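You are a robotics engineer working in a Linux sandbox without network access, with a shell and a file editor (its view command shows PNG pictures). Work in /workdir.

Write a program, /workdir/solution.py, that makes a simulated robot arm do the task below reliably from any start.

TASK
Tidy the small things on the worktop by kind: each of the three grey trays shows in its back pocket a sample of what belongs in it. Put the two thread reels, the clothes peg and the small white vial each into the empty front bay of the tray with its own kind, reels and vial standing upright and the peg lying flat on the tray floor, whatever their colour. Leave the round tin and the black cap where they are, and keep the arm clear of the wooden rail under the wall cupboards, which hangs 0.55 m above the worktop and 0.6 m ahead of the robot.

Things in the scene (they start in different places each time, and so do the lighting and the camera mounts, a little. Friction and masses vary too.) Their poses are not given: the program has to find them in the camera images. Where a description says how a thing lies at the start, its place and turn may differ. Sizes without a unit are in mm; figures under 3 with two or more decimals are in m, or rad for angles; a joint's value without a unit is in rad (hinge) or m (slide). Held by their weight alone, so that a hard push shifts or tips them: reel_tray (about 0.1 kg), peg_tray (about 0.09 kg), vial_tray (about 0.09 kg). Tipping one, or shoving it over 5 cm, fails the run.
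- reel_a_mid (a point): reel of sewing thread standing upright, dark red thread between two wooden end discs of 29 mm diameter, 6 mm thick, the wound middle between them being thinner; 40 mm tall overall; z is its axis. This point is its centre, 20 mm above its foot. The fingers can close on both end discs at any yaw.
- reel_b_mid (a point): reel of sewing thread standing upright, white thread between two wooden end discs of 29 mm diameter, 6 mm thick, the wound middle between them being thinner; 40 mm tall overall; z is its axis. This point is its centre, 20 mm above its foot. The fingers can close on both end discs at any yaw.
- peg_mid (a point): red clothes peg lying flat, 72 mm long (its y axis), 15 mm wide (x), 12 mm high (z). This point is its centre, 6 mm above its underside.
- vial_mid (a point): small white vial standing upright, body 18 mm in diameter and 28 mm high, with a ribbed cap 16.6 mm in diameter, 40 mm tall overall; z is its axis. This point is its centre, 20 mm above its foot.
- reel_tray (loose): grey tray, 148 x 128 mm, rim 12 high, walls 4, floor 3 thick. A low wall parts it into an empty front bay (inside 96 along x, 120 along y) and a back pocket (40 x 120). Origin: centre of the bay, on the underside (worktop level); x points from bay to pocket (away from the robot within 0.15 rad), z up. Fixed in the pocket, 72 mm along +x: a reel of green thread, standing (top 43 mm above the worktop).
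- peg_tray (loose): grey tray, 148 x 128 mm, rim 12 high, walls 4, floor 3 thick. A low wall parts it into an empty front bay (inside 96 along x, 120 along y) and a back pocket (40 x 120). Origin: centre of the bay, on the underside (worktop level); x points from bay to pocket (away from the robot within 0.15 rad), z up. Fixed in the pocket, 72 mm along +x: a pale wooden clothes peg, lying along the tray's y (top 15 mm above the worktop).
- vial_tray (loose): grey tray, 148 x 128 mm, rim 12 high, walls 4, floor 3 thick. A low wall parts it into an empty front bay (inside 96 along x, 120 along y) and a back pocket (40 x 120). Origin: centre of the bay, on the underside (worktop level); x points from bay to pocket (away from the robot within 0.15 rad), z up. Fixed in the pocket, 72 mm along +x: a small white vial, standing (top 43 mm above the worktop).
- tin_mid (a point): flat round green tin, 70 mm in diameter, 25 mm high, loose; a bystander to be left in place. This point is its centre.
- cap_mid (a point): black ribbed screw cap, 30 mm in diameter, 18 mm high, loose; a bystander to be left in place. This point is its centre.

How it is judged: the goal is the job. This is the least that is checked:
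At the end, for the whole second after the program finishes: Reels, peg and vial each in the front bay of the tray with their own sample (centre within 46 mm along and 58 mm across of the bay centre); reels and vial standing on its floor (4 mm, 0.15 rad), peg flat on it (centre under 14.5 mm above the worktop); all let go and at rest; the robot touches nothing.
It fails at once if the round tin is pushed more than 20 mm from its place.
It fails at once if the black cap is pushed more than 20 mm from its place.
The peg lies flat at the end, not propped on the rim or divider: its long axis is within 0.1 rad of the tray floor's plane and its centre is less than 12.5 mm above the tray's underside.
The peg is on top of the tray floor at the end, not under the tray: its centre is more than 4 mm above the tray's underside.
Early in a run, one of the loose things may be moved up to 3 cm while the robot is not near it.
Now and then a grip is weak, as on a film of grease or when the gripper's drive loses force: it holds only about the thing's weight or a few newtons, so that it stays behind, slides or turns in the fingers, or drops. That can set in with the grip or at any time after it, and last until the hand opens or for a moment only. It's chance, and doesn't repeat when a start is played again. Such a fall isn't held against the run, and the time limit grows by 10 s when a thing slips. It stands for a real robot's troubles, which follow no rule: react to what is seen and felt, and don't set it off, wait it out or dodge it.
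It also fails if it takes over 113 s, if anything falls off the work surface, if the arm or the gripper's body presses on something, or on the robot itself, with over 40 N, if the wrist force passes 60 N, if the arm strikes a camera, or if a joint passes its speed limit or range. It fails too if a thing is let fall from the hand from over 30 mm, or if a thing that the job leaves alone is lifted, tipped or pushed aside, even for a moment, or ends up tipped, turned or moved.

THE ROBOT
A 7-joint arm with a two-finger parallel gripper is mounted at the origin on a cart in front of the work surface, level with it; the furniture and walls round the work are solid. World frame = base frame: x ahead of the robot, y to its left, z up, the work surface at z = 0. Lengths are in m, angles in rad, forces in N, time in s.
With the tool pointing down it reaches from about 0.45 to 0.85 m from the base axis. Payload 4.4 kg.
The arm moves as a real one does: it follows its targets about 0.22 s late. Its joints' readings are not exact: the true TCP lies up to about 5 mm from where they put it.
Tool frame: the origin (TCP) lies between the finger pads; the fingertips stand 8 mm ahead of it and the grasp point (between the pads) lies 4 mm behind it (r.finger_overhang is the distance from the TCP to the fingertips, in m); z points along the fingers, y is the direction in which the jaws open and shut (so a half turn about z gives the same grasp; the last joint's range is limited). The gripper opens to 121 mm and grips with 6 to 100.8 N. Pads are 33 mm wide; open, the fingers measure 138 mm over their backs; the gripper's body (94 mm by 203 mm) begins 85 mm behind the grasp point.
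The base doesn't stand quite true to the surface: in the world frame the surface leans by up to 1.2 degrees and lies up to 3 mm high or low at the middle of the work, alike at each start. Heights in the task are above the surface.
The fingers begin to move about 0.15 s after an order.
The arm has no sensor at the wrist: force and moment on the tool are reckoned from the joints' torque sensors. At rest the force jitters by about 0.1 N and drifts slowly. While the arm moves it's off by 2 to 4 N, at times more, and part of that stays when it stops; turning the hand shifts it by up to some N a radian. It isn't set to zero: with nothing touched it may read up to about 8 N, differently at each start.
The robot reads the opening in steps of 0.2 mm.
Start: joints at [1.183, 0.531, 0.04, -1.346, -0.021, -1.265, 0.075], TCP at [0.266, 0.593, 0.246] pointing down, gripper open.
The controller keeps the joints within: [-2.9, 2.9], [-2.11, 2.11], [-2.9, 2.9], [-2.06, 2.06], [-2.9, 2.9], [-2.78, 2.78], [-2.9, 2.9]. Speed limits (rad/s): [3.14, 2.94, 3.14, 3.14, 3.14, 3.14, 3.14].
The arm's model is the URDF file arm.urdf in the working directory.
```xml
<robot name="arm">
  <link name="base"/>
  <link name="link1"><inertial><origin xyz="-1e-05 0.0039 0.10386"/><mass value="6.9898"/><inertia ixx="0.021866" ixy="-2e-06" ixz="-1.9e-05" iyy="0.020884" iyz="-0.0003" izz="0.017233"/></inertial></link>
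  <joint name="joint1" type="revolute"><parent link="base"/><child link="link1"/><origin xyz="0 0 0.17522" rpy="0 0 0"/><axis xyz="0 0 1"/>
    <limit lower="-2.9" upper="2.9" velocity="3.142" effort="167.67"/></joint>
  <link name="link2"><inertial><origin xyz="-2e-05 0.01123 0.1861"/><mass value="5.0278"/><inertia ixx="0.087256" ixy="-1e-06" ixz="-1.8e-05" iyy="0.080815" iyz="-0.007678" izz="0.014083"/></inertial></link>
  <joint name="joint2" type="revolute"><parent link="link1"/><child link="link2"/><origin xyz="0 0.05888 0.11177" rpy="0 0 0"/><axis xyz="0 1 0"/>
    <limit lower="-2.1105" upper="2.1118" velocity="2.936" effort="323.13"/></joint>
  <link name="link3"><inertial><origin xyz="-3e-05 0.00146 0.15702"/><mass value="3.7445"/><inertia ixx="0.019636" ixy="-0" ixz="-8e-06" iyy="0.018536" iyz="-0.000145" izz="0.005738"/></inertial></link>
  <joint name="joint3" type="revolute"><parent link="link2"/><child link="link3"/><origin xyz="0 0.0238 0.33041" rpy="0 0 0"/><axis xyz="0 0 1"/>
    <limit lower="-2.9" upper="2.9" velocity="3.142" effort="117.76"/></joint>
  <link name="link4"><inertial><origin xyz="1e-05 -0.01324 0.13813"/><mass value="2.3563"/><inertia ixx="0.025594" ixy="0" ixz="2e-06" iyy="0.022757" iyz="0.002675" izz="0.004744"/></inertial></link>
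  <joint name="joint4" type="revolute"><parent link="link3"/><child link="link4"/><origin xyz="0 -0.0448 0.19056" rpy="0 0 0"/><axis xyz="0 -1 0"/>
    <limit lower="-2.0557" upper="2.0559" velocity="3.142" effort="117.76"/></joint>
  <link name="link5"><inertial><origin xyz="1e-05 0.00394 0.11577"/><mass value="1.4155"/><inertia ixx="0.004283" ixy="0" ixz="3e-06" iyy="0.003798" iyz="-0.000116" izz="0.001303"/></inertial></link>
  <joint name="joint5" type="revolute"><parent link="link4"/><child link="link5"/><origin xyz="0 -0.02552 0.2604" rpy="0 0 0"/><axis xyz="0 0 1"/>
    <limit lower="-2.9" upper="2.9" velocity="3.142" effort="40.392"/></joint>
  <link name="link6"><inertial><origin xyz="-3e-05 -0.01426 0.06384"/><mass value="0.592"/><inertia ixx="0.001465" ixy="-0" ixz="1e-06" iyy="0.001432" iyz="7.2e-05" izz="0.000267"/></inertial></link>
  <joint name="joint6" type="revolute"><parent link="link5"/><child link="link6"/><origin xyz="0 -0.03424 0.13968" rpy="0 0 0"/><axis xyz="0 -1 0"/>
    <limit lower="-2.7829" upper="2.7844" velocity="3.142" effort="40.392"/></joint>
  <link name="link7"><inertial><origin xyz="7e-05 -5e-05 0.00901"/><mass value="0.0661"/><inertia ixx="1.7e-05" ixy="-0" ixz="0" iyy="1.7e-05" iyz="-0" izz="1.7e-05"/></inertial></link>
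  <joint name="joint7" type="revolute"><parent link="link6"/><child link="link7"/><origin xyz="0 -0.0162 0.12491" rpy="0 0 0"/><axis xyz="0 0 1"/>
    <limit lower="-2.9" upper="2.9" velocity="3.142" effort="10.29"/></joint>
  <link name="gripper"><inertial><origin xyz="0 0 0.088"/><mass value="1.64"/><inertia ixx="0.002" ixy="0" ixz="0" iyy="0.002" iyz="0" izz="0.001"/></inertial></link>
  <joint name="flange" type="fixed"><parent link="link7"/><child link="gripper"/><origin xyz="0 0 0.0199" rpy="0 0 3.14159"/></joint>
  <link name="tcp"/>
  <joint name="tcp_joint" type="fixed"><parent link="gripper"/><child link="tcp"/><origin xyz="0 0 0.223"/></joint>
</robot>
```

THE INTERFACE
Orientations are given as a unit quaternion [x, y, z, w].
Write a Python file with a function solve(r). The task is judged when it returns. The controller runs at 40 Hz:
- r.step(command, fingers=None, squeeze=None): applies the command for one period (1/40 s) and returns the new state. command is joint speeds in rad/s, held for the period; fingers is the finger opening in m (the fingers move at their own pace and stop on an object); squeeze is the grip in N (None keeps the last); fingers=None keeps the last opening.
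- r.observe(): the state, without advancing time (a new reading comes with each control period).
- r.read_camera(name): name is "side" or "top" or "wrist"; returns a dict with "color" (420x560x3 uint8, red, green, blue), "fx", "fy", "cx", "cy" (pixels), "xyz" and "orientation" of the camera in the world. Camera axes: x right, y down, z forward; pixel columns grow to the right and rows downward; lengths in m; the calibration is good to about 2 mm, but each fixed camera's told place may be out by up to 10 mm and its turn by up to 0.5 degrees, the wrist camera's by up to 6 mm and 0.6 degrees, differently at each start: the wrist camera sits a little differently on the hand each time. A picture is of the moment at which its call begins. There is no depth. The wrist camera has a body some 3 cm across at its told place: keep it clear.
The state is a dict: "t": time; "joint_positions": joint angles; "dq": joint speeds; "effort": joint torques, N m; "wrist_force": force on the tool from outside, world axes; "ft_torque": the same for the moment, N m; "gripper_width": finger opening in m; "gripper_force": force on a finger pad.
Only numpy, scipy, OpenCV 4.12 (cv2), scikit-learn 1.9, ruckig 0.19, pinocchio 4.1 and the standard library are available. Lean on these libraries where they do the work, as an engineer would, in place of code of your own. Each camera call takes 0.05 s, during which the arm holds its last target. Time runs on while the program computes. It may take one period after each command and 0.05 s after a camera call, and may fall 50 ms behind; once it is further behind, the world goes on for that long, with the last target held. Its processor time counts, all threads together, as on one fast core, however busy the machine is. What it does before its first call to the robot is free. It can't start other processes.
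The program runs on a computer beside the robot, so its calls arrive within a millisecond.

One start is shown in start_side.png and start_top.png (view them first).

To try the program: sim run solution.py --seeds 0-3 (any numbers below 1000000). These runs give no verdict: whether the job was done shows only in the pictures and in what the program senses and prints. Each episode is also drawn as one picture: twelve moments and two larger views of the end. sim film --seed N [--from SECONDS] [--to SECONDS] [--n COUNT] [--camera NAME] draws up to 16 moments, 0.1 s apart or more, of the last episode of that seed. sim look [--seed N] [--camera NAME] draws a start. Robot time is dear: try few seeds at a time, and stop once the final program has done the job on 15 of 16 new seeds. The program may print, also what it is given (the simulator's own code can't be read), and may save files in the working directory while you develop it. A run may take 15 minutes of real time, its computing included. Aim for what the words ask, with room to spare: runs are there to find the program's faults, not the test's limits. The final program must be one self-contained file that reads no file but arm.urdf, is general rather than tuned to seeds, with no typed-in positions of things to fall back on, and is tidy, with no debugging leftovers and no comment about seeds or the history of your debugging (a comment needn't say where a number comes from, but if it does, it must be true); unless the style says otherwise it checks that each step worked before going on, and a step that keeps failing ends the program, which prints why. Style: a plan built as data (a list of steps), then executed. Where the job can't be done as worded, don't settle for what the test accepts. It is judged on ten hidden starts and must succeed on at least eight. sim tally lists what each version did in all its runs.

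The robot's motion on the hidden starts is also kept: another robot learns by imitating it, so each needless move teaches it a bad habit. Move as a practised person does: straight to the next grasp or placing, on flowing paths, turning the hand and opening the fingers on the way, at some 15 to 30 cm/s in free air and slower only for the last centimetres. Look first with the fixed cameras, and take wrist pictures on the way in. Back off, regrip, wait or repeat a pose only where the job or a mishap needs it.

```bash
cd /workdir; ls -la; sim --help; sim run --help; sim look --help; sim film --help; nproc; python3 -c "import cv2,pinocchio,ruckig;print(1)"
```

View /workdir/start_side.png

View /workdir/start_top.png

```text
total 760
drwxr-xr-x  3 agent agent   4096 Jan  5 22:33 .
drwxr-xr-x 23 root  root    4096 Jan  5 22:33 ..
-rw-r--r--  1 agent agent   3484 Jan  1  1970 arm.urdf
drwxr-xr-x  2 agent agent   4096 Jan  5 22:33 pics
-rw-r--r--  1 agent agent 382823 Jan  1  1970 start_side.png
-rw-r--r--  1 agent agent 376487 Jan  1  1970 start_top.png
usage: sim [-h] {run,look,film,tally} ...

positional arguments:
  {run,look,film,tally}

options:
  -h, --help            show this help message and exit
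usage: sim run [-h] [--seeds SEEDS] [--film] program

positional arguments:
  program

options:
  -h, --help     show this help message and exit
  --seeds SEEDS
  --film
usage: sim look [-h] [--seed SEED] [--camera CAMERA]

options:
  -h, --help       show this help message and exit
  --seed SEED
  --camera CAMERA
usage: sim film [-h] [--seed SEED] [--from START] [--to STOP] [--n N]
                [--camera CAMERA]

options:
  -h, --help       show this help message and exit
  --seed SEED
  --from START
  --to STOP
  --n N
  --camera CAMERA
4
1
```

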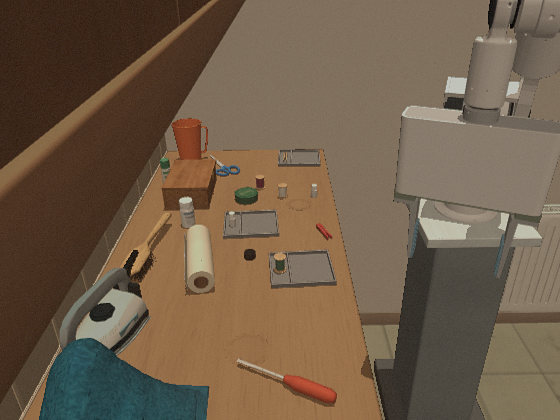

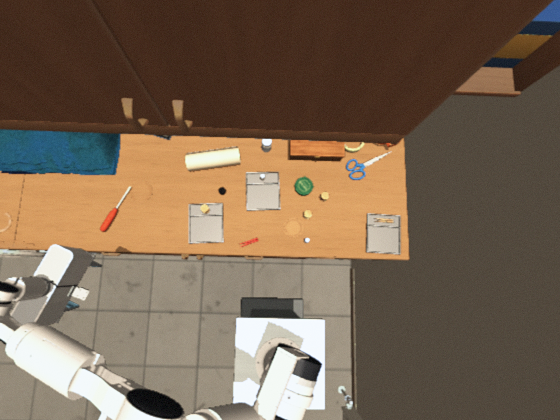

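```bash
cd /workdir; mkdir -p data; cat > cap.py <<'E'
import pickle, time, numpy as np, hashlib
def solve(r):
    d={n:r.read_camera(n) for n in ("top","side","wrist")}
    d['s']=r.observe()
    h=hashlib.md5(np.array(d['top']['xyz']).tobytes()).hexdigest()[:6]
    pickle.dump(d,open(f'/workdir/data/c_{h}.pkl','wb'))
    print(h)
    for n in ("top","side","wrist"):
        print(n,{k:np.round(v,4).tolist() for k,v in d[n].items() if k!='color'})
    print(d['s'], r.finger_overhang, [a for a in dir(r) if a[0]!='_'])
E
time sim run cap.py --seeds 0-3; ls data pics; sim look --seed 5 --camera top; sim tally
```

```text
seed 0: ran (1.45 s)
  peaks (forces smoothed over 0.04 s; joint_speed as a share of its limit): {'wrist_N': 0.03, 'joint_speed': 0.0}
  printed:
    1a83d6
    top {'fx': 363.5997, 'fy': 363.5997, 'cx': 270.0494, 'cy': 204.7557, 'xyz': [0.3422, 0.0652, 1.3481], 'orientation': [-0.7043, 0.7053, -0.0517, 0.0613]}
    side {'fx': 476.8757, 'fy': 476.8757, 'cx': 280.4236, 'cy': 203.2755, 'xyz': [0.5311, 1.2194, 0.6899], 'orientation': [0.0014, 0.8616, -0.5076, 0.0006]}
    wrist {'fx': 429.2328, 'fy': 429.2328, 'cx': 283.5124, 'cy': 212.3511, 'xyz': [0.3175, 0.6538, 0.4488], 'orientation': [0.971, -0.2081, -0.0243, 0.1149]}
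    {'t': 0.15, 'joint_positions': array([ 1.18331646,  0.53189244,  0.04037443, -1.34647981, -0.02126641,
           -1.26500015,  0.07540093]), 'dq': array([-9.11828460e-04,  3.49435491e-04, -3.93014897e-04, -5.35169484e-04,
           -1.15823270e-04, -5.38039523e-05, -8.75740828e-04]), 'effort': array([  0.27681792, -50.72222519,  -2.24577052,  17.14843846,
            -0.76425498,  -1.21214537,  -0.2000721 ]), 'wrist_force': array([ 2.39956813,  3.43620699, -5.67181244]), 'ft_torque': array([ 0.40290773, -0.61630681, -0.20201537]), 'gripper_force': 0.0, 'gripper_width': 0.12112} 0.008 ['MotionError', 'finger_overhang', 'observe', 'read_camera', 'step']
seed 1: ran (1.45 s)
  peaks (forces smoothed over 0.04 s; joint_speed as a share of its limit): {'wrist_N': 0.03, 'joint_speed': 0.0}
  printed:
    d9ce79
    top {'fx': 363.5997, 'fy': 363.5997, 'cx': 270.0494, 'cy': 204.7557, 'xyz': [0.337, 0.0562, 1.3404], 'orientation': [-0.6984, 0.7125, -0.0434, 0.0524]}
    side {'fx': 476.8757, 'fy': 476.8757, 'cx': 280.4236, 'cy': 203.2755, 'xyz': [0.549, 1.2236, 0.7136], 'orientation': [0.0079, 0.8654, -0.501, -0.0051]}
    wrist {'fx': 429.2328, 'fy': 429.2328, 'cx': 283.5124, 'cy': 212.3511, 'xyz': [0.3175, 0.6538, 0.4488], 'orientation': [0.971, -0.2081, -0.0243, 0.1149]}
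    {'t': 0.15, 'joint_positions': array([ 1.18331122,  0.53188756,  0.04037536, -1.34648251, -0.02126462,
           -1.26499815,  0.07540027]), 'dq': array([ 0.00030606, -0.00136977, -0.00031328, -0.00038506,  0.00066148,
            0.00108554,  0.00025256]), 'effort': array([  0.9615654 , -47.41292313,  -1.16653946,  18.43653825,
            -1.07902141,   0.73682271,  -0.22883611]), 'wrist_force': array([ 0.19502349, -4.16549395, -1.46562402]), 'ft_torque': array([-0.20172171,  0.0762084 , -0.2383732 ]), 'gripper_force': 0.0, 'gripper_width': 0.12112} 0.008 ['MotionError', 'finger_overhang', 'observe', 'read_camera', 'step']
seed 2: ran (1.45 s)
  peaks (forces smoothed over 0.04 s; joint_speed as a share of its limit): {'wrist_N': 0.03, 'joint_speed': 0.0}
  printed:
    80dfb9
    top {'fx': 363.5997, 'fy': 363.5997, 'cx': 270.0494, 'cy': 204.7557, 'xyz': [0.3269, 0.0462, 1.3736], 'orientation': [-0.6936, 0.716, -0.0479, 0.0632]}
    side {'fx': 476.8757, 'fy': 476.8757, 'cx': 280.4236, 'cy': 203.2755, 'xyz': [0.5551, 1.2211, 0.7093], 'orientation': [0.0072, 0.866, -0.5, 0.0059]}
    wrist {'fx': 429.2328, 'fy': 429.2328, 'cx': 283.5124, 'cy': 212.3511, 'xyz': [0.3175, 0.6538, 0.4488], 'orientation': [0.971, -0.2081, -0.0243, 0.1149]}
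    {'t': 0.15, 'joint_positions': array([ 1.18331714,  0.53188908,  0.04037832, -1.34648542, -0.02126248,
           -1.26500099,  0.0754044 ]), 'dq': array([-0.00166582,  0.00127721,  0.00073868,  0.00015819, -0.00121117,
            0.00095022, -0.00199189]), 'effort': array([-2.53667792e-01, -4.99912244e+01, -2.66734052e+00,  1.87543340e+01,
           -1.72819195e+00, -7.13618794e-03, -7.23119601e-02]), 'wrist_force': array([-0.23743341, -0.92140491, -5.07643458]), 'ft_torque': array([ 0.23593952,  0.33054758, -0.07533335]), 'gripper_force': 0.0, 'gripper_width': 0.12112} 0.008 ['MotionError', 'finger_overhang', 'observe', 'read_camera', 'step']
seed 3: ran (1.45 s)
  peaks (forces smoothed over 0.04 s; joint_speed as a share of its limit): {'wrist_N': 0.03, 'joint_speed': 0.0}
  printed:
    201e0f
    top {'fx': 363.5997, 'fy': 363.5997, 'cx': 270.0494, 'cy': 204.7557, 'xyz': [0.3417, 0.0461, 1.3676], 'orientation': [-0.7005, 0.71, -0.0445, 0.0564]}
    side {'fx': 476.8757, 'fy': 476.8757, 'cx': 280.4236, 'cy': 203.2755, 'xyz': [0.5308, 1.2204, 0.7068], 'orientation': [-0.0185, 0.8659, -0.4999, -0.0057]}
    wrist {'fx': 429.2328, 'fy': 429.2328, 'cx': 283.5124, 'cy': 212.3511, 'xyz': [0.3175, 0.6538, 0.4488], 'orientation': [0.971, -0.2081, -0.0243, 0.1149]}
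    {'t': 0.15, 'joint_positions': array([ 1.18331793,  0.53189885,  0.04037636, -1.34648637, -0.02126405,
           -1.26500465,  0.07539975]), 'dq': array([-7.67650815e-04, -7.92539237e-05,  6.18064729e-04,  2.17543946e-04,
            9.20778359e-04,  1.41801287e-03,  3.92681670e-04]), 'effort': array([  0.50467873, -46.16104114,  -1.68645009,  15.71374686,
            -0.70277925,  -0.33916717,  -0.05592736]), 'wrist_force': array([1.83168847, 0.52464462, 1.25509426]), 'ft_torque': array([ 0.07685359, -0.14471155, -0.04971628]), 'gripper_force': 0.0, 'gripper_width': 0.12112} 0.008 ['MotionError', 'finger_overhang', 'observe', 'read_camera', 'step']
4 run
data:
c_1a83d6.pkl
c_201e0f.pkl
c_80dfb9.pkl
c_d9ce79.pkl

pics:
picture: /workdir/pics/look_1.png
version 1, cap.py: 4 runs, on seeds 0-3; peak wrist force 0 N, highest fall 0 mm, largest shift of a thing to be left alone 0 mm
The program as it stands hasn't run.

real	0m7.910s
user	0m0.033s
sys	0m0.019s
```

```bash
cd /workdir; cat > view.py <<'E'
import pickle,cv2,numpy as np,sys
hs=['1a83d6','d9ce79','80dfb9','201e0f']
T=[];S=[]
for h in hs:
    d=pickle.load(open(f'data/c_{h}.pkl','rb'))
    T.append(cv2.resize(d['top']['color'][120:280,100:460,::-1],None,fx=3,fy=3,interpolation=cv2.INTER_CUBIC))
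    S.append(cv2.resize(d['side']['color'][120:400,150:420,::-1],None,fx=3,fy=3,interpolation=cv2.INTER_CUBIC))
cv2.imwrite('pics/t.png',np.vstack([np.hstack(T[:2]),np.hstack(T[2:])]))
cv2.imwrite('pics/s.png',np.vstack([np.hstack(S[:2]),np.hstack(S[2:])]))
cv2.imwrite('pics/w.png',d['wrist']['color'][...,::-1])
E
python3 view.py
```

View /workdir/pics/t.png

View /workdir/pics/s.png

View /workdir/pics/w.png

View /workdir/pics/look_1.png

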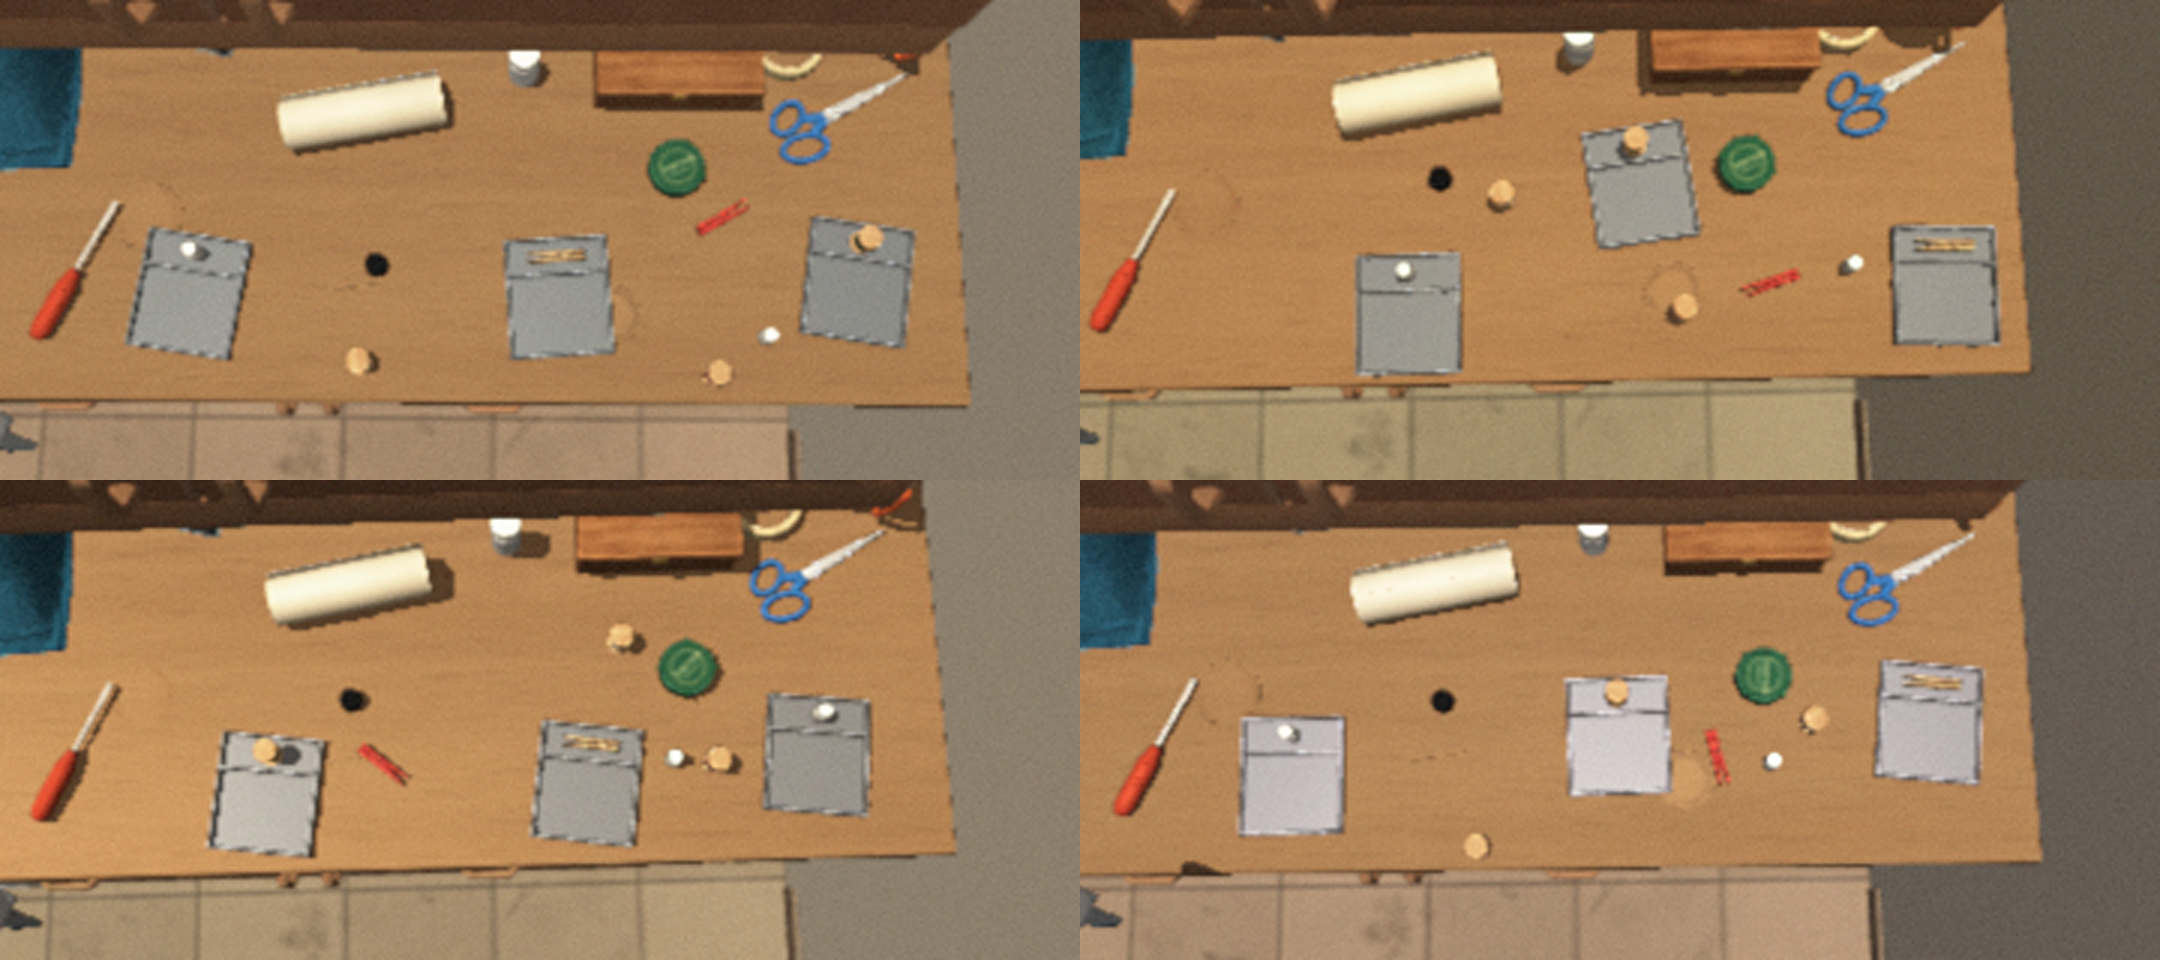

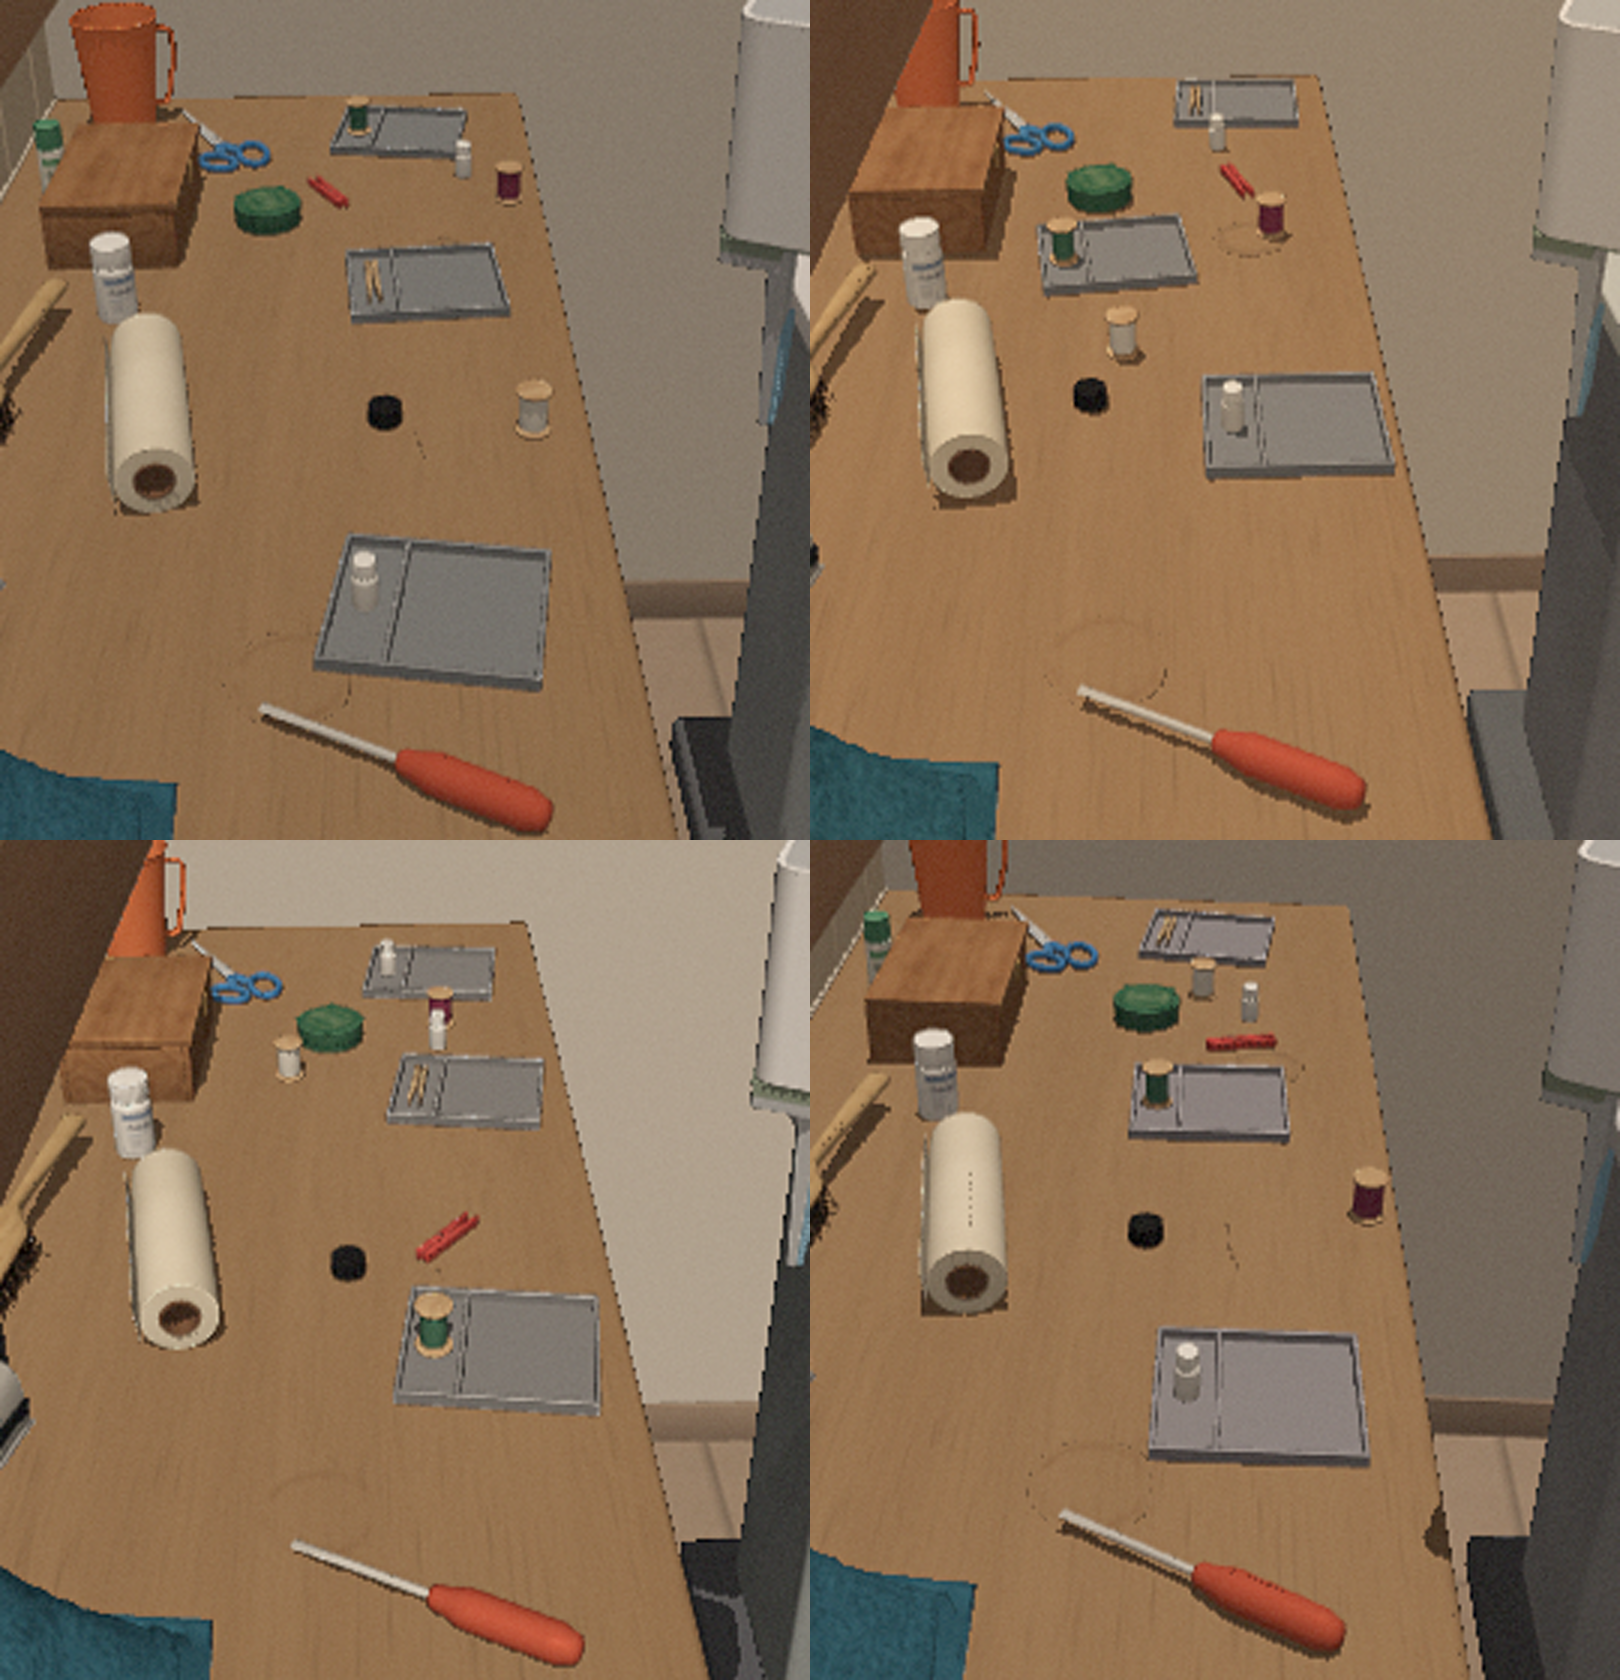

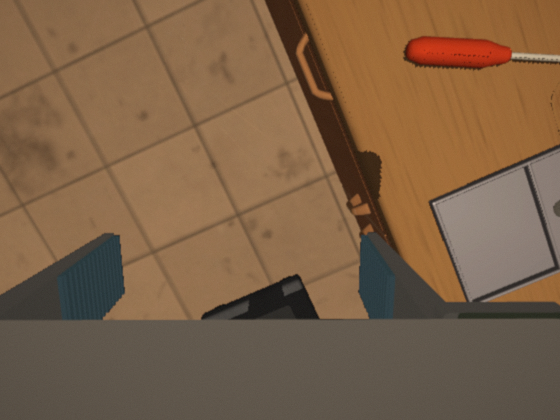

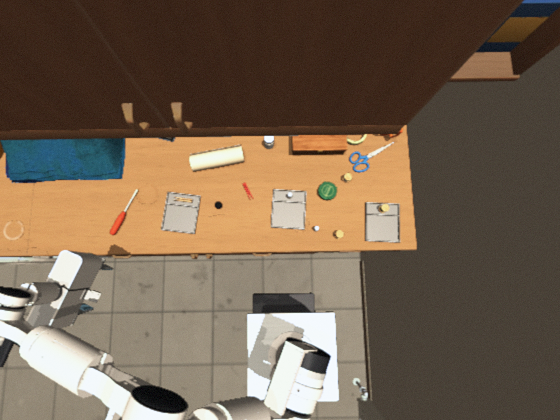

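```bash
cd /workdir; cat > view2.py <<'E'
import pickle,cv2,numpy as np,sys,pinocchio as pin
from scipy.spatial.transform import Rotation as Ro
hs=['1a83d6','d9ce79','80dfb9','201e0f']
def rect(c,z=0.0):
    xs=np.arange(0.9,0.3,-0.001);ys=np.arange(0.7,-0.6,-0.001)
    X,Y=np.meshgrid(xs,ys,indexing='ij')
    P=(np.stack([X,Y,X*0+z],-1)-c['xyz'])@Ro.from_quat(c['orientation']).as_matrix()
    im=cv2.remap(c['color'],(c['fx']*P[...,0]/P[...,2]+c['cx']).astype('f4'),(c['fy']*P[...,1]/P[...,2]+c['cy']).astype('f4'),cv2.INTER_CUBIC)[...,::-1].copy()
    for x in np.arange(.4,.9,.1): cv2.line(im,(0,int((.9-x)*1000)),(1300,int((.9-x)*1000)),(255,255,255),1);cv2.putText(im,'%.1f'%x,(0,int((.9-x)*1000)),0,.5,(255,255,255))
    for y in np.arange(-.5,.7,.1): cv2.line(im,(int((.7-y)*1000),0),(int((.7-y)*1000),600),(255,255,255),1);cv2.putText(im,'%.1f'%y,(int((.7-y)*1000),590),0,.5,(255,255,255))
    cv2.circle(im,(700,900),450,(0,255,0))
    return im
o=[]
for h in hs:
    d=pickle.load(open(f'data/c_{h}.pkl','rb'))
    o.append(np.hstack([rect(d['top']),rect(d['side'])]))
cv2.imwrite('pics/t.png',cv2.resize(np.vstack(o),None,fx=.75,fy=.75,interpolation=cv2.INTER_AREA))
m=pin.buildModelFromUrdf('arm.urdf');D=m.createData()
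pin.framesForwardKinematics(m,D,d['s']['joint_positions']);T=D.oMf[m.getFrameId('tcp')]
print(T);w=d['wrist'];print(T.inverse()*pin.SE3(Ro.from_quat(w['orientation']).as_matrix(),np.array(w['xyz'])))
for i in range(1,8):print(D.oMi[i].translation)
E
python3 view2.py
```

View /workdir/pics/t.png

```text
  R =
    0.409259     0.912418 -0.000659216
    0.912417    -0.409259  -0.00122329
 -0.00138595 -0.000100836    -0.999999
  p = 0.265865 0.592752 0.245758

  R =
-0.000601766    -0.972748    -0.231864
           1 -0.000735596  0.000490735
 -0.00064792    -0.231863     0.972748
  p = 0.0765962 0.0221401 -0.203113

[0.      0.      0.17522]
[-0.05451492  0.0222481   0.28699   ]
[-0.01323173  0.18639219  0.5717524 ]
[0.06532046 0.26040263 0.73506854]
[0.17348472 0.48507642 0.65581192]
[0.25086877 0.59870006 0.61357145]
[0.26602501 0.5930495  0.48865825]
```

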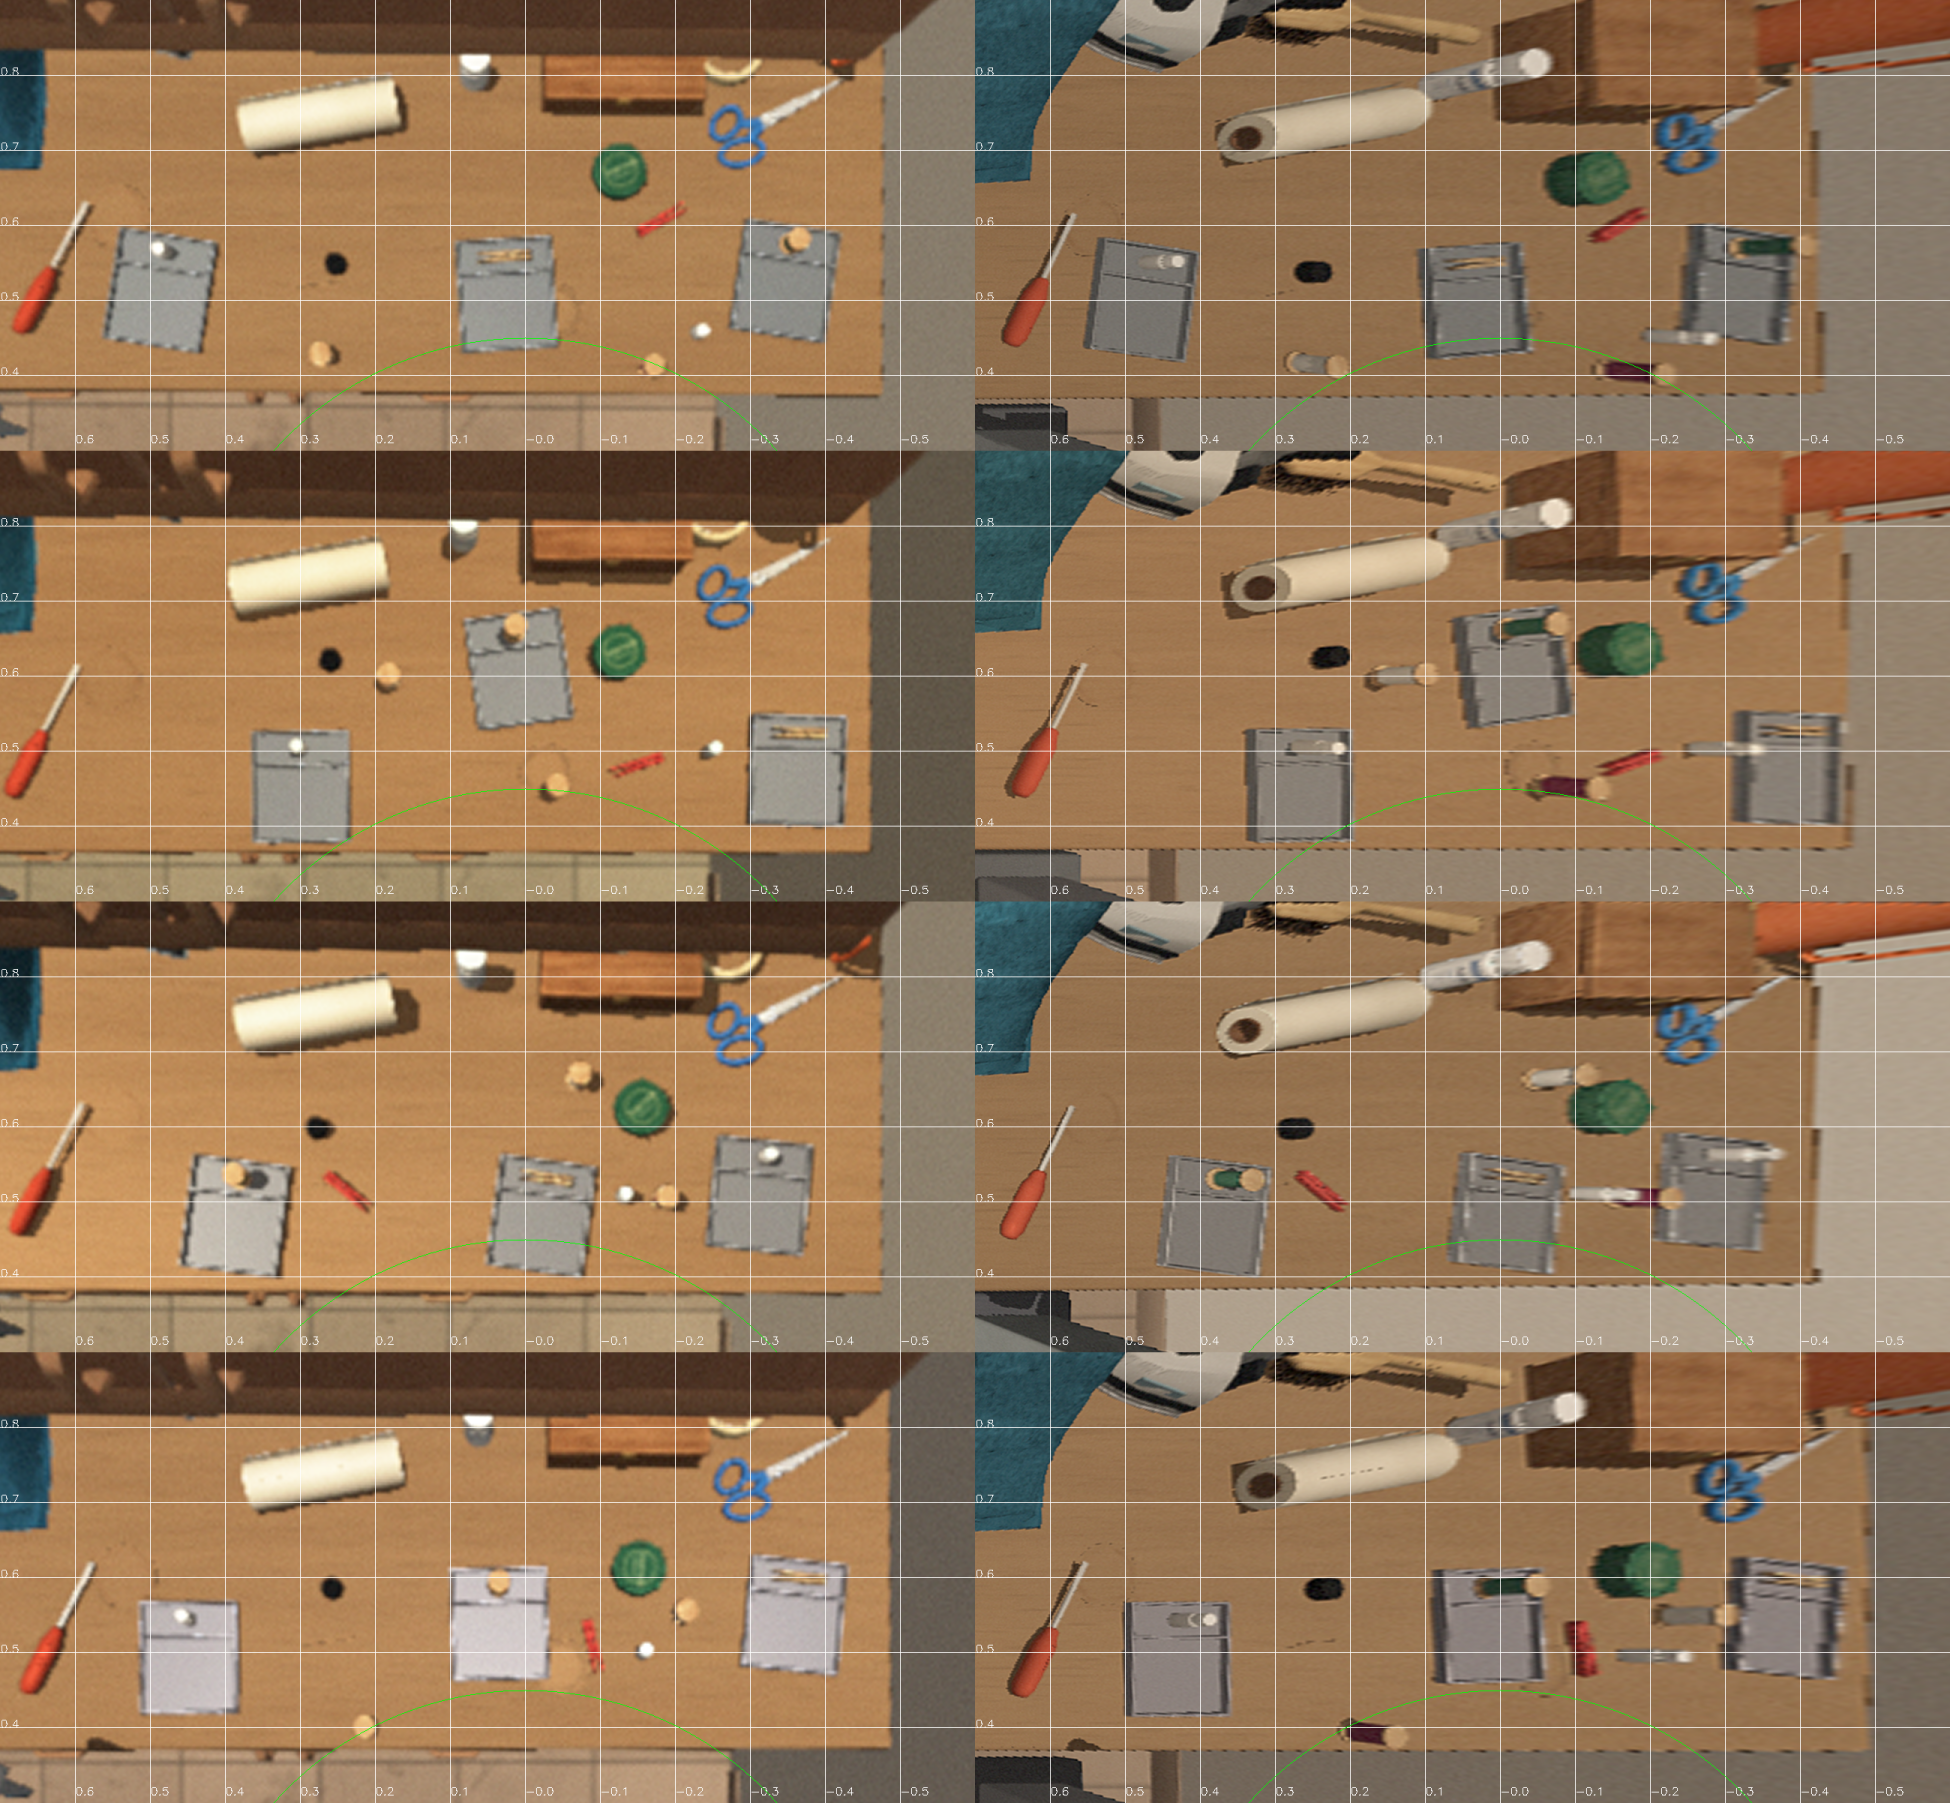

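```bash
cd /workdir; cat > kin.py <<'E'
import numpy as np,pinocchio as pin
m=pin.buildModelFromUrdf('arm.urdf');D=m.createData();F=m.getFrameId('tcp')
def down(yaw): 
    c,s=np.cos(yaw),np.sin(yaw);return np.array([[c,s,0],[s,-c,0],[0,0,-1.]])
def ik(p,R,q,q3):
    q=q.copy();q[2]=q3;idx=[0,1,3,4,5,6]
    for i in range(100):
        J=pin.computeFrameJacobian(m,D,q,F,pin.LOCAL_WORLD_ALIGNED);pin.framesForwardKinematics(m,D,q);T=D.oMf[F]
        e=np.r_[p-T.translation,pin.log3(R@T.rotation.T)]
        if np.abs(e).max()<1e-6:break
        d=np.linalg.solve(J[:,idx].T@J[:,idx]+1e-6*np.eye(6),J[:,idx].T@e);q[idx]+=d*min(1,.3/np.abs(d).max())
    return q
if __name__=='__main__':
  q0=np.array([0,.5,0,-1.5,0,-1.2,0.])
  for q3 in(-1.3,-1,-.7,-.4,0,.4,.7,1,1.3):
    print('q3',q3)
    for p in ([.44,0,.015],[.47,0,.015],[.67,0,.07],[.6,0,.1],[.65,-.25,.07],[.65,.25,.07]):
        q=ik(np.array(p),down(0),q0,q3);P=[D.oMi[i].translation.copy() for i in (4,5,6,7)]
        pts=np.vstack([np.linspace(P[i],P[i+1],20) for i in range(3)])
        d=np.hypot(np.maximum(.6-pts[:,0],0),np.maximum(.55-pts[:,2],0)).min()
        print('  ',p,q.round(2),'elbow',P[0].round(2),'rail',d.round(3))
E
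python3 kin.py; sim look --seed 0 --camera top; sim look --seed 0; sim look --seed 0 --camera foo
```

```text
q3 -1.3
   [0.44, 0, 0.015] [ 0.72  1.24 -1.3  -1.9   1.33 -1.22 -1.1 ] elbow [0.31 0.37 0.5 ] rail 0.212
   [0.47, 0, 0.015] [ 0.69  1.26 -1.3  -1.82  1.32 -1.24 -1.05] elbow [0.33 0.36 0.49] rail 0.195
   [0.67, 0, 0.07] [ 0.5   1.29 -1.3  -1.24  1.21 -1.42 -0.67] elbow [0.39 0.3  0.47] rail 0.091
   [0.6, 0, 0.1] [ 0.58  1.19 -1.3  -1.43  1.14 -1.38 -0.75] elbow [0.35 0.32 0.52] rail 0.074
   [0.65, -0.25, 0.07] [ 0.1   1.3  -1.3  -1.15  1.22 -1.44 -1.  ] elbow [0.48 0.12 0.47] rail 0.093
   [0.65, 0.25, 0.07] [ 0.83  1.3  -1.3  -1.15  1.22 -1.44 -0.26] elbow [0.28 0.41 0.47] rail 0.103
q3 -1
   [0.44, 0, 0.015] [ 0.66  0.97 -1.   -1.92  1.08 -0.91 -0.91] elbow [0.29 0.3  0.61] rail 0.205
   [0.47, 0, 0.015] [ 0.64  1.   -1.   -1.85  1.07 -0.94 -0.87] elbow [0.3 0.3 0.6] rail 0.185
   [0.67, 0, 0.07] [ 0.47  1.11 -1.   -1.27  0.93 -1.23 -0.55] elbow [0.38 0.26 0.55] rail 0.068
   [0.6, 0, 0.1] [ 0.55  0.99 -1.   -1.46  0.87 -1.17 -0.59] elbow [0.32 0.27 0.6 ] rail 0.065
   [0.65, -0.25, 0.07] [ 0.07  1.14 -1.   -1.18  0.93 -1.27 -0.88] elbow [0.45 0.09 0.54] rail 0.065
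   [0.65, 0.25, 0.07] [ 0.81  1.14 -1.   -1.18  0.93 -1.27 -0.15] elbow [0.28 0.37 0.54] rail 0.09
q3 -0.7
   [0.44, 0, 0.015] [ 0.54  0.77 -0.7  -1.97  0.79 -0.69 -0.66] elbow [0.27 0.22 0.68] rail 0.206
   [0.47, 0, 0.015] [ 0.53  0.81 -0.7  -1.9   0.77 -0.73 -0.63] elbow [0.28 0.22 0.67] rail 0.185
   [0.67, 0, 0.07] [ 0.39  0.96 -0.7  -1.31  0.64 -1.09 -0.39] elbow [0.36 0.2  0.61] rail 0.054
   [0.6, 0, 0.1] [ 0.45  0.82 -0.7  -1.51  0.58 -1.03 -0.4 ] elbow [0.31 0.2  0.66] rail 0.062
   [0.65, -0.25, 0.07] [ 0.    1.   -0.7  -1.23  0.64 -1.13 -0.73] elbow [0.42 0.05 0.59] rail 0.051
   [0.65, 0.25, 0.07] [ 0.74  1.   -0.7  -1.23  0.64 -1.13  0.  ] elbow [0.28 0.32 0.59] rail 0.081
q3 -0.4
   [0.44, 0, 0.015] [ 0.37  0.63 -0.4  -2.04  0.45 -0.55 -0.35] elbow [0.26 0.14 0.72] rail 0.212
   [0.47, 0, 0.015] [ 0.36  0.66 -0.4  -1.97  0.44 -0.6  -0.34] elbow [0.27 0.15 0.71] rail 0.189
   [0.67, 0, 0.07] [ 0.27  0.84 -0.4  -1.38  0.35 -1.   -0.2 ] elbow [0.35 0.14 0.65] rail 0.05
   [0.6, 0, 0.1] [ 0.31  0.7  -0.4  -1.57  0.31 -0.94 -0.2 ] elbow [0.29 0.14 0.7 ] rail 0.062
   [0.65, -0.25, 0.07] [-0.11  0.88 -0.4  -1.29  0.36 -1.04 -0.56] elbow [ 0.39 -0.    0.63] rail 0.049
   [0.65, 0.25, 0.07] [ 0.62  0.88 -0.4  -1.29  0.36 -1.04  0.18] elbow [0.29 0.26 0.63] rail 0.074
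q3 0
   [0.44, 0, 0.015] [ 0.09  0.52  0.   -2.16 -0.   -0.47  0.09] elbow [0.25 0.06 0.74] rail 0.221
   [0.47, 0, 0.015] [ 0.08  0.55  0.   -2.08 -0.   -0.51  0.08] elbow [0.27 0.06 0.73] rail 0.198
   [0.67, 0, 0.07] [ 0.06  0.73  0.   -1.48  0.   -0.93  0.06] elbow [0.34 0.06 0.68] rail 0.05
   [0.6, 0, 0.1] [ 0.06  0.59  0.   -1.67 -0.   -0.89  0.06] elbow [0.29 0.06 0.72] rail 0.065
   [0.65, -0.25, 0.07] [-0.31  0.77  0.   -1.39 -0.   -0.98 -0.31] elbow [ 0.36 -0.08  0.66] rail 0.055
   [0.65, 0.25, 0.07] [ 0.42  0.77  0.   -1.39  0.   -0.98  0.42] elbow [0.32 0.18 0.66] rail 0.071
q3 0.4
   [0.44, 0, 0.015] [-0.23  0.47  0.4  -2.27 -0.4  -0.47  0.49] elbow [ 0.25 -0.02  0.74] rail 0.229
   [0.47, 0, 0.015] [-0.23  0.5   0.4  -2.19 -0.39 -0.52  0.47] elbow [ 0.27 -0.02  0.74] rail 0.205
   [0.67, 0, 0.07] [-0.19  0.68  0.4  -1.58 -0.31 -0.94  0.31] elbow [ 0.34 -0.03  0.68] rail 0.055
   [0.6, 0, 0.1] [-0.21  0.54  0.4  -1.77 -0.26 -0.89  0.3 ] elbow [ 0.28 -0.02  0.72] rail 0.068
   [0.65, -0.25, 0.07] [-0.55  0.72  0.4  -1.5  -0.31 -0.99 -0.07] elbow [ 0.33 -0.15  0.67] rail 0.064
   [0.65, 0.25, 0.07] [ 0.18  0.72  0.4  -1.5  -0.31 -0.99  0.67] elbow [0.35 0.11 0.67] rail 0.07
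q3 0.7
   [0.44, 0, 0.015] [-0.46  0.47  0.7  -2.34 -0.63 -0.52  0.75] elbow [ 0.26 -0.07  0.74] rail 0.233
   [0.47, 0, 0.015] [-0.46  0.51  0.7  -2.26 -0.62 -0.57  0.72] elbow [ 0.27 -0.08  0.73] rail 0.21
   [0.67, 0, 0.07] [-0.39  0.69  0.7  -1.65 -0.52 -0.99  0.49] elbow [ 0.35 -0.09  0.67] rail 0.06
   [0.6, 0, 0.1] [-0.42  0.54  0.7  -1.83 -0.43 -0.92  0.47] elbow [ 0.29 -0.08  0.72] rail 0.071
   [0.65, -0.25, 0.07] [-0.74  0.74  0.7  -1.57 -0.53 -1.03  0.11] elbow [ 0.31 -0.21  0.65] rail 0.073
   [0.65, 0.25, 0.07] [-0.01  0.74  0.7  -1.57 -0.53 -1.03  0.84] elbow [0.37 0.05 0.65] rail 0.072
q3 1
   [0.44, 0, 0.015] [-0.68  0.52  1.   -2.39 -0.81 -0.61  0.97] elbow [ 0.26 -0.14  0.72] rail 0.236
   [0.47, 0, 0.015] [-0.67  0.56  1.   -2.32 -0.81 -0.67  0.94] elbow [ 0.28 -0.15  0.71] rail 0.214
   [0.67, 0, 0.07] [-0.57  0.75  1.   -1.71 -0.71 -1.08  0.66] elbow [ 0.36 -0.16  0.64] rail 0.069
   [0.6, 0, 0.1] [-0.62  0.59  1.   -1.89 -0.59 -0.99  0.65] elbow [ 0.3  -0.14  0.7 ] rail 0.074
   [0.65, -0.25, 0.07] [-0.91  0.8   1.   -1.63 -0.73 -1.13  0.28] elbow [ 0.29 -0.28  0.62] rail 0.083
   [0.65, 0.25, 0.07] [-0.18  0.8   1.   -1.63 -0.73 -1.13  1.01] elbow [ 0.4  -0.01  0.62] rail 0.076
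q3 1.3
   [0.44, 0, 0.015] [-0.87  0.62  1.3  -2.43 -0.94 -0.77  1.15] elbow [ 0.27 -0.21  0.68] rail 0.239
   [0.47, 0, 0.015] [-0.86  0.68  1.3  -2.36 -0.95 -0.84  1.12] elbow [ 0.29 -0.23  0.67] rail 0.218
   [0.67, 0, 0.07] [-0.72  0.88  1.3  -1.76 -0.9  -1.24  0.83] elbow [ 0.37 -0.23  0.59] rail 0.083
   [0.6, 0, 0.1] [-0.79  0.7   1.3  -1.94 -0.76 -1.12  0.82] elbow [ 0.31 -0.21  0.66] rail 0.078
   [0.65, -0.25, 0.07] [-1.06  0.92  1.3  -1.68 -0.92 -1.29  0.43] elbow [ 0.28 -0.35  0.57] rail 0.096
   [0.65, 0.25, 0.07] [-0.32  0.92  1.3  -1.68 -0.92 -1.29  1.17] elbow [ 0.44 -0.07  0.57] rail 0.087
picture: /workdir/pics/look_2.png
picture: /workdir/pics/look_3.png
refused: cameras: side, top, wrist
```

View /workdir/pics/look_3.png

```bash
cd /workdir; python3 -c "
import cv2,pickle,numpy as np
a=cv2.imread('pics/look_2.png');d=pickle.load(open('data/c_1a83d6.pkl','rb'));b=d['top']['color'][...,::-1]
print(a.shape,np.abs(a.astype(int)-b).mean(),a.mean((0,1)),b.mean((0,1)))
cv2.imwrite('pics/t.png',cv2.resize(np.hstack([b,d['side']['color'][...,::-1]]),None,fx=1.8,fy=1.8,interpolation=cv2.INTER_CUBIC))"
```

View /workdir/pics/t.png

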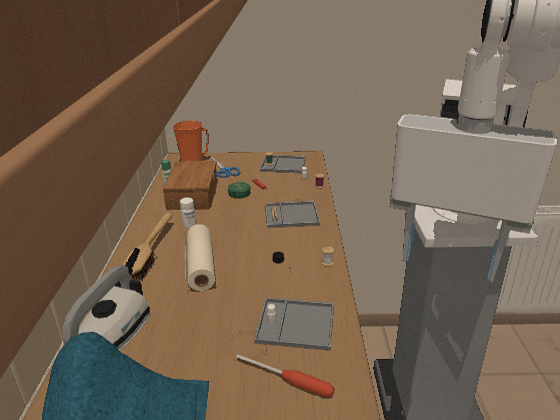

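```text
(420, 560, 3) 0.0 [ 87.90384354 109.24096939 131.2677381 ] [ 87.90384354 109.24096939 131.2677381 ]
```

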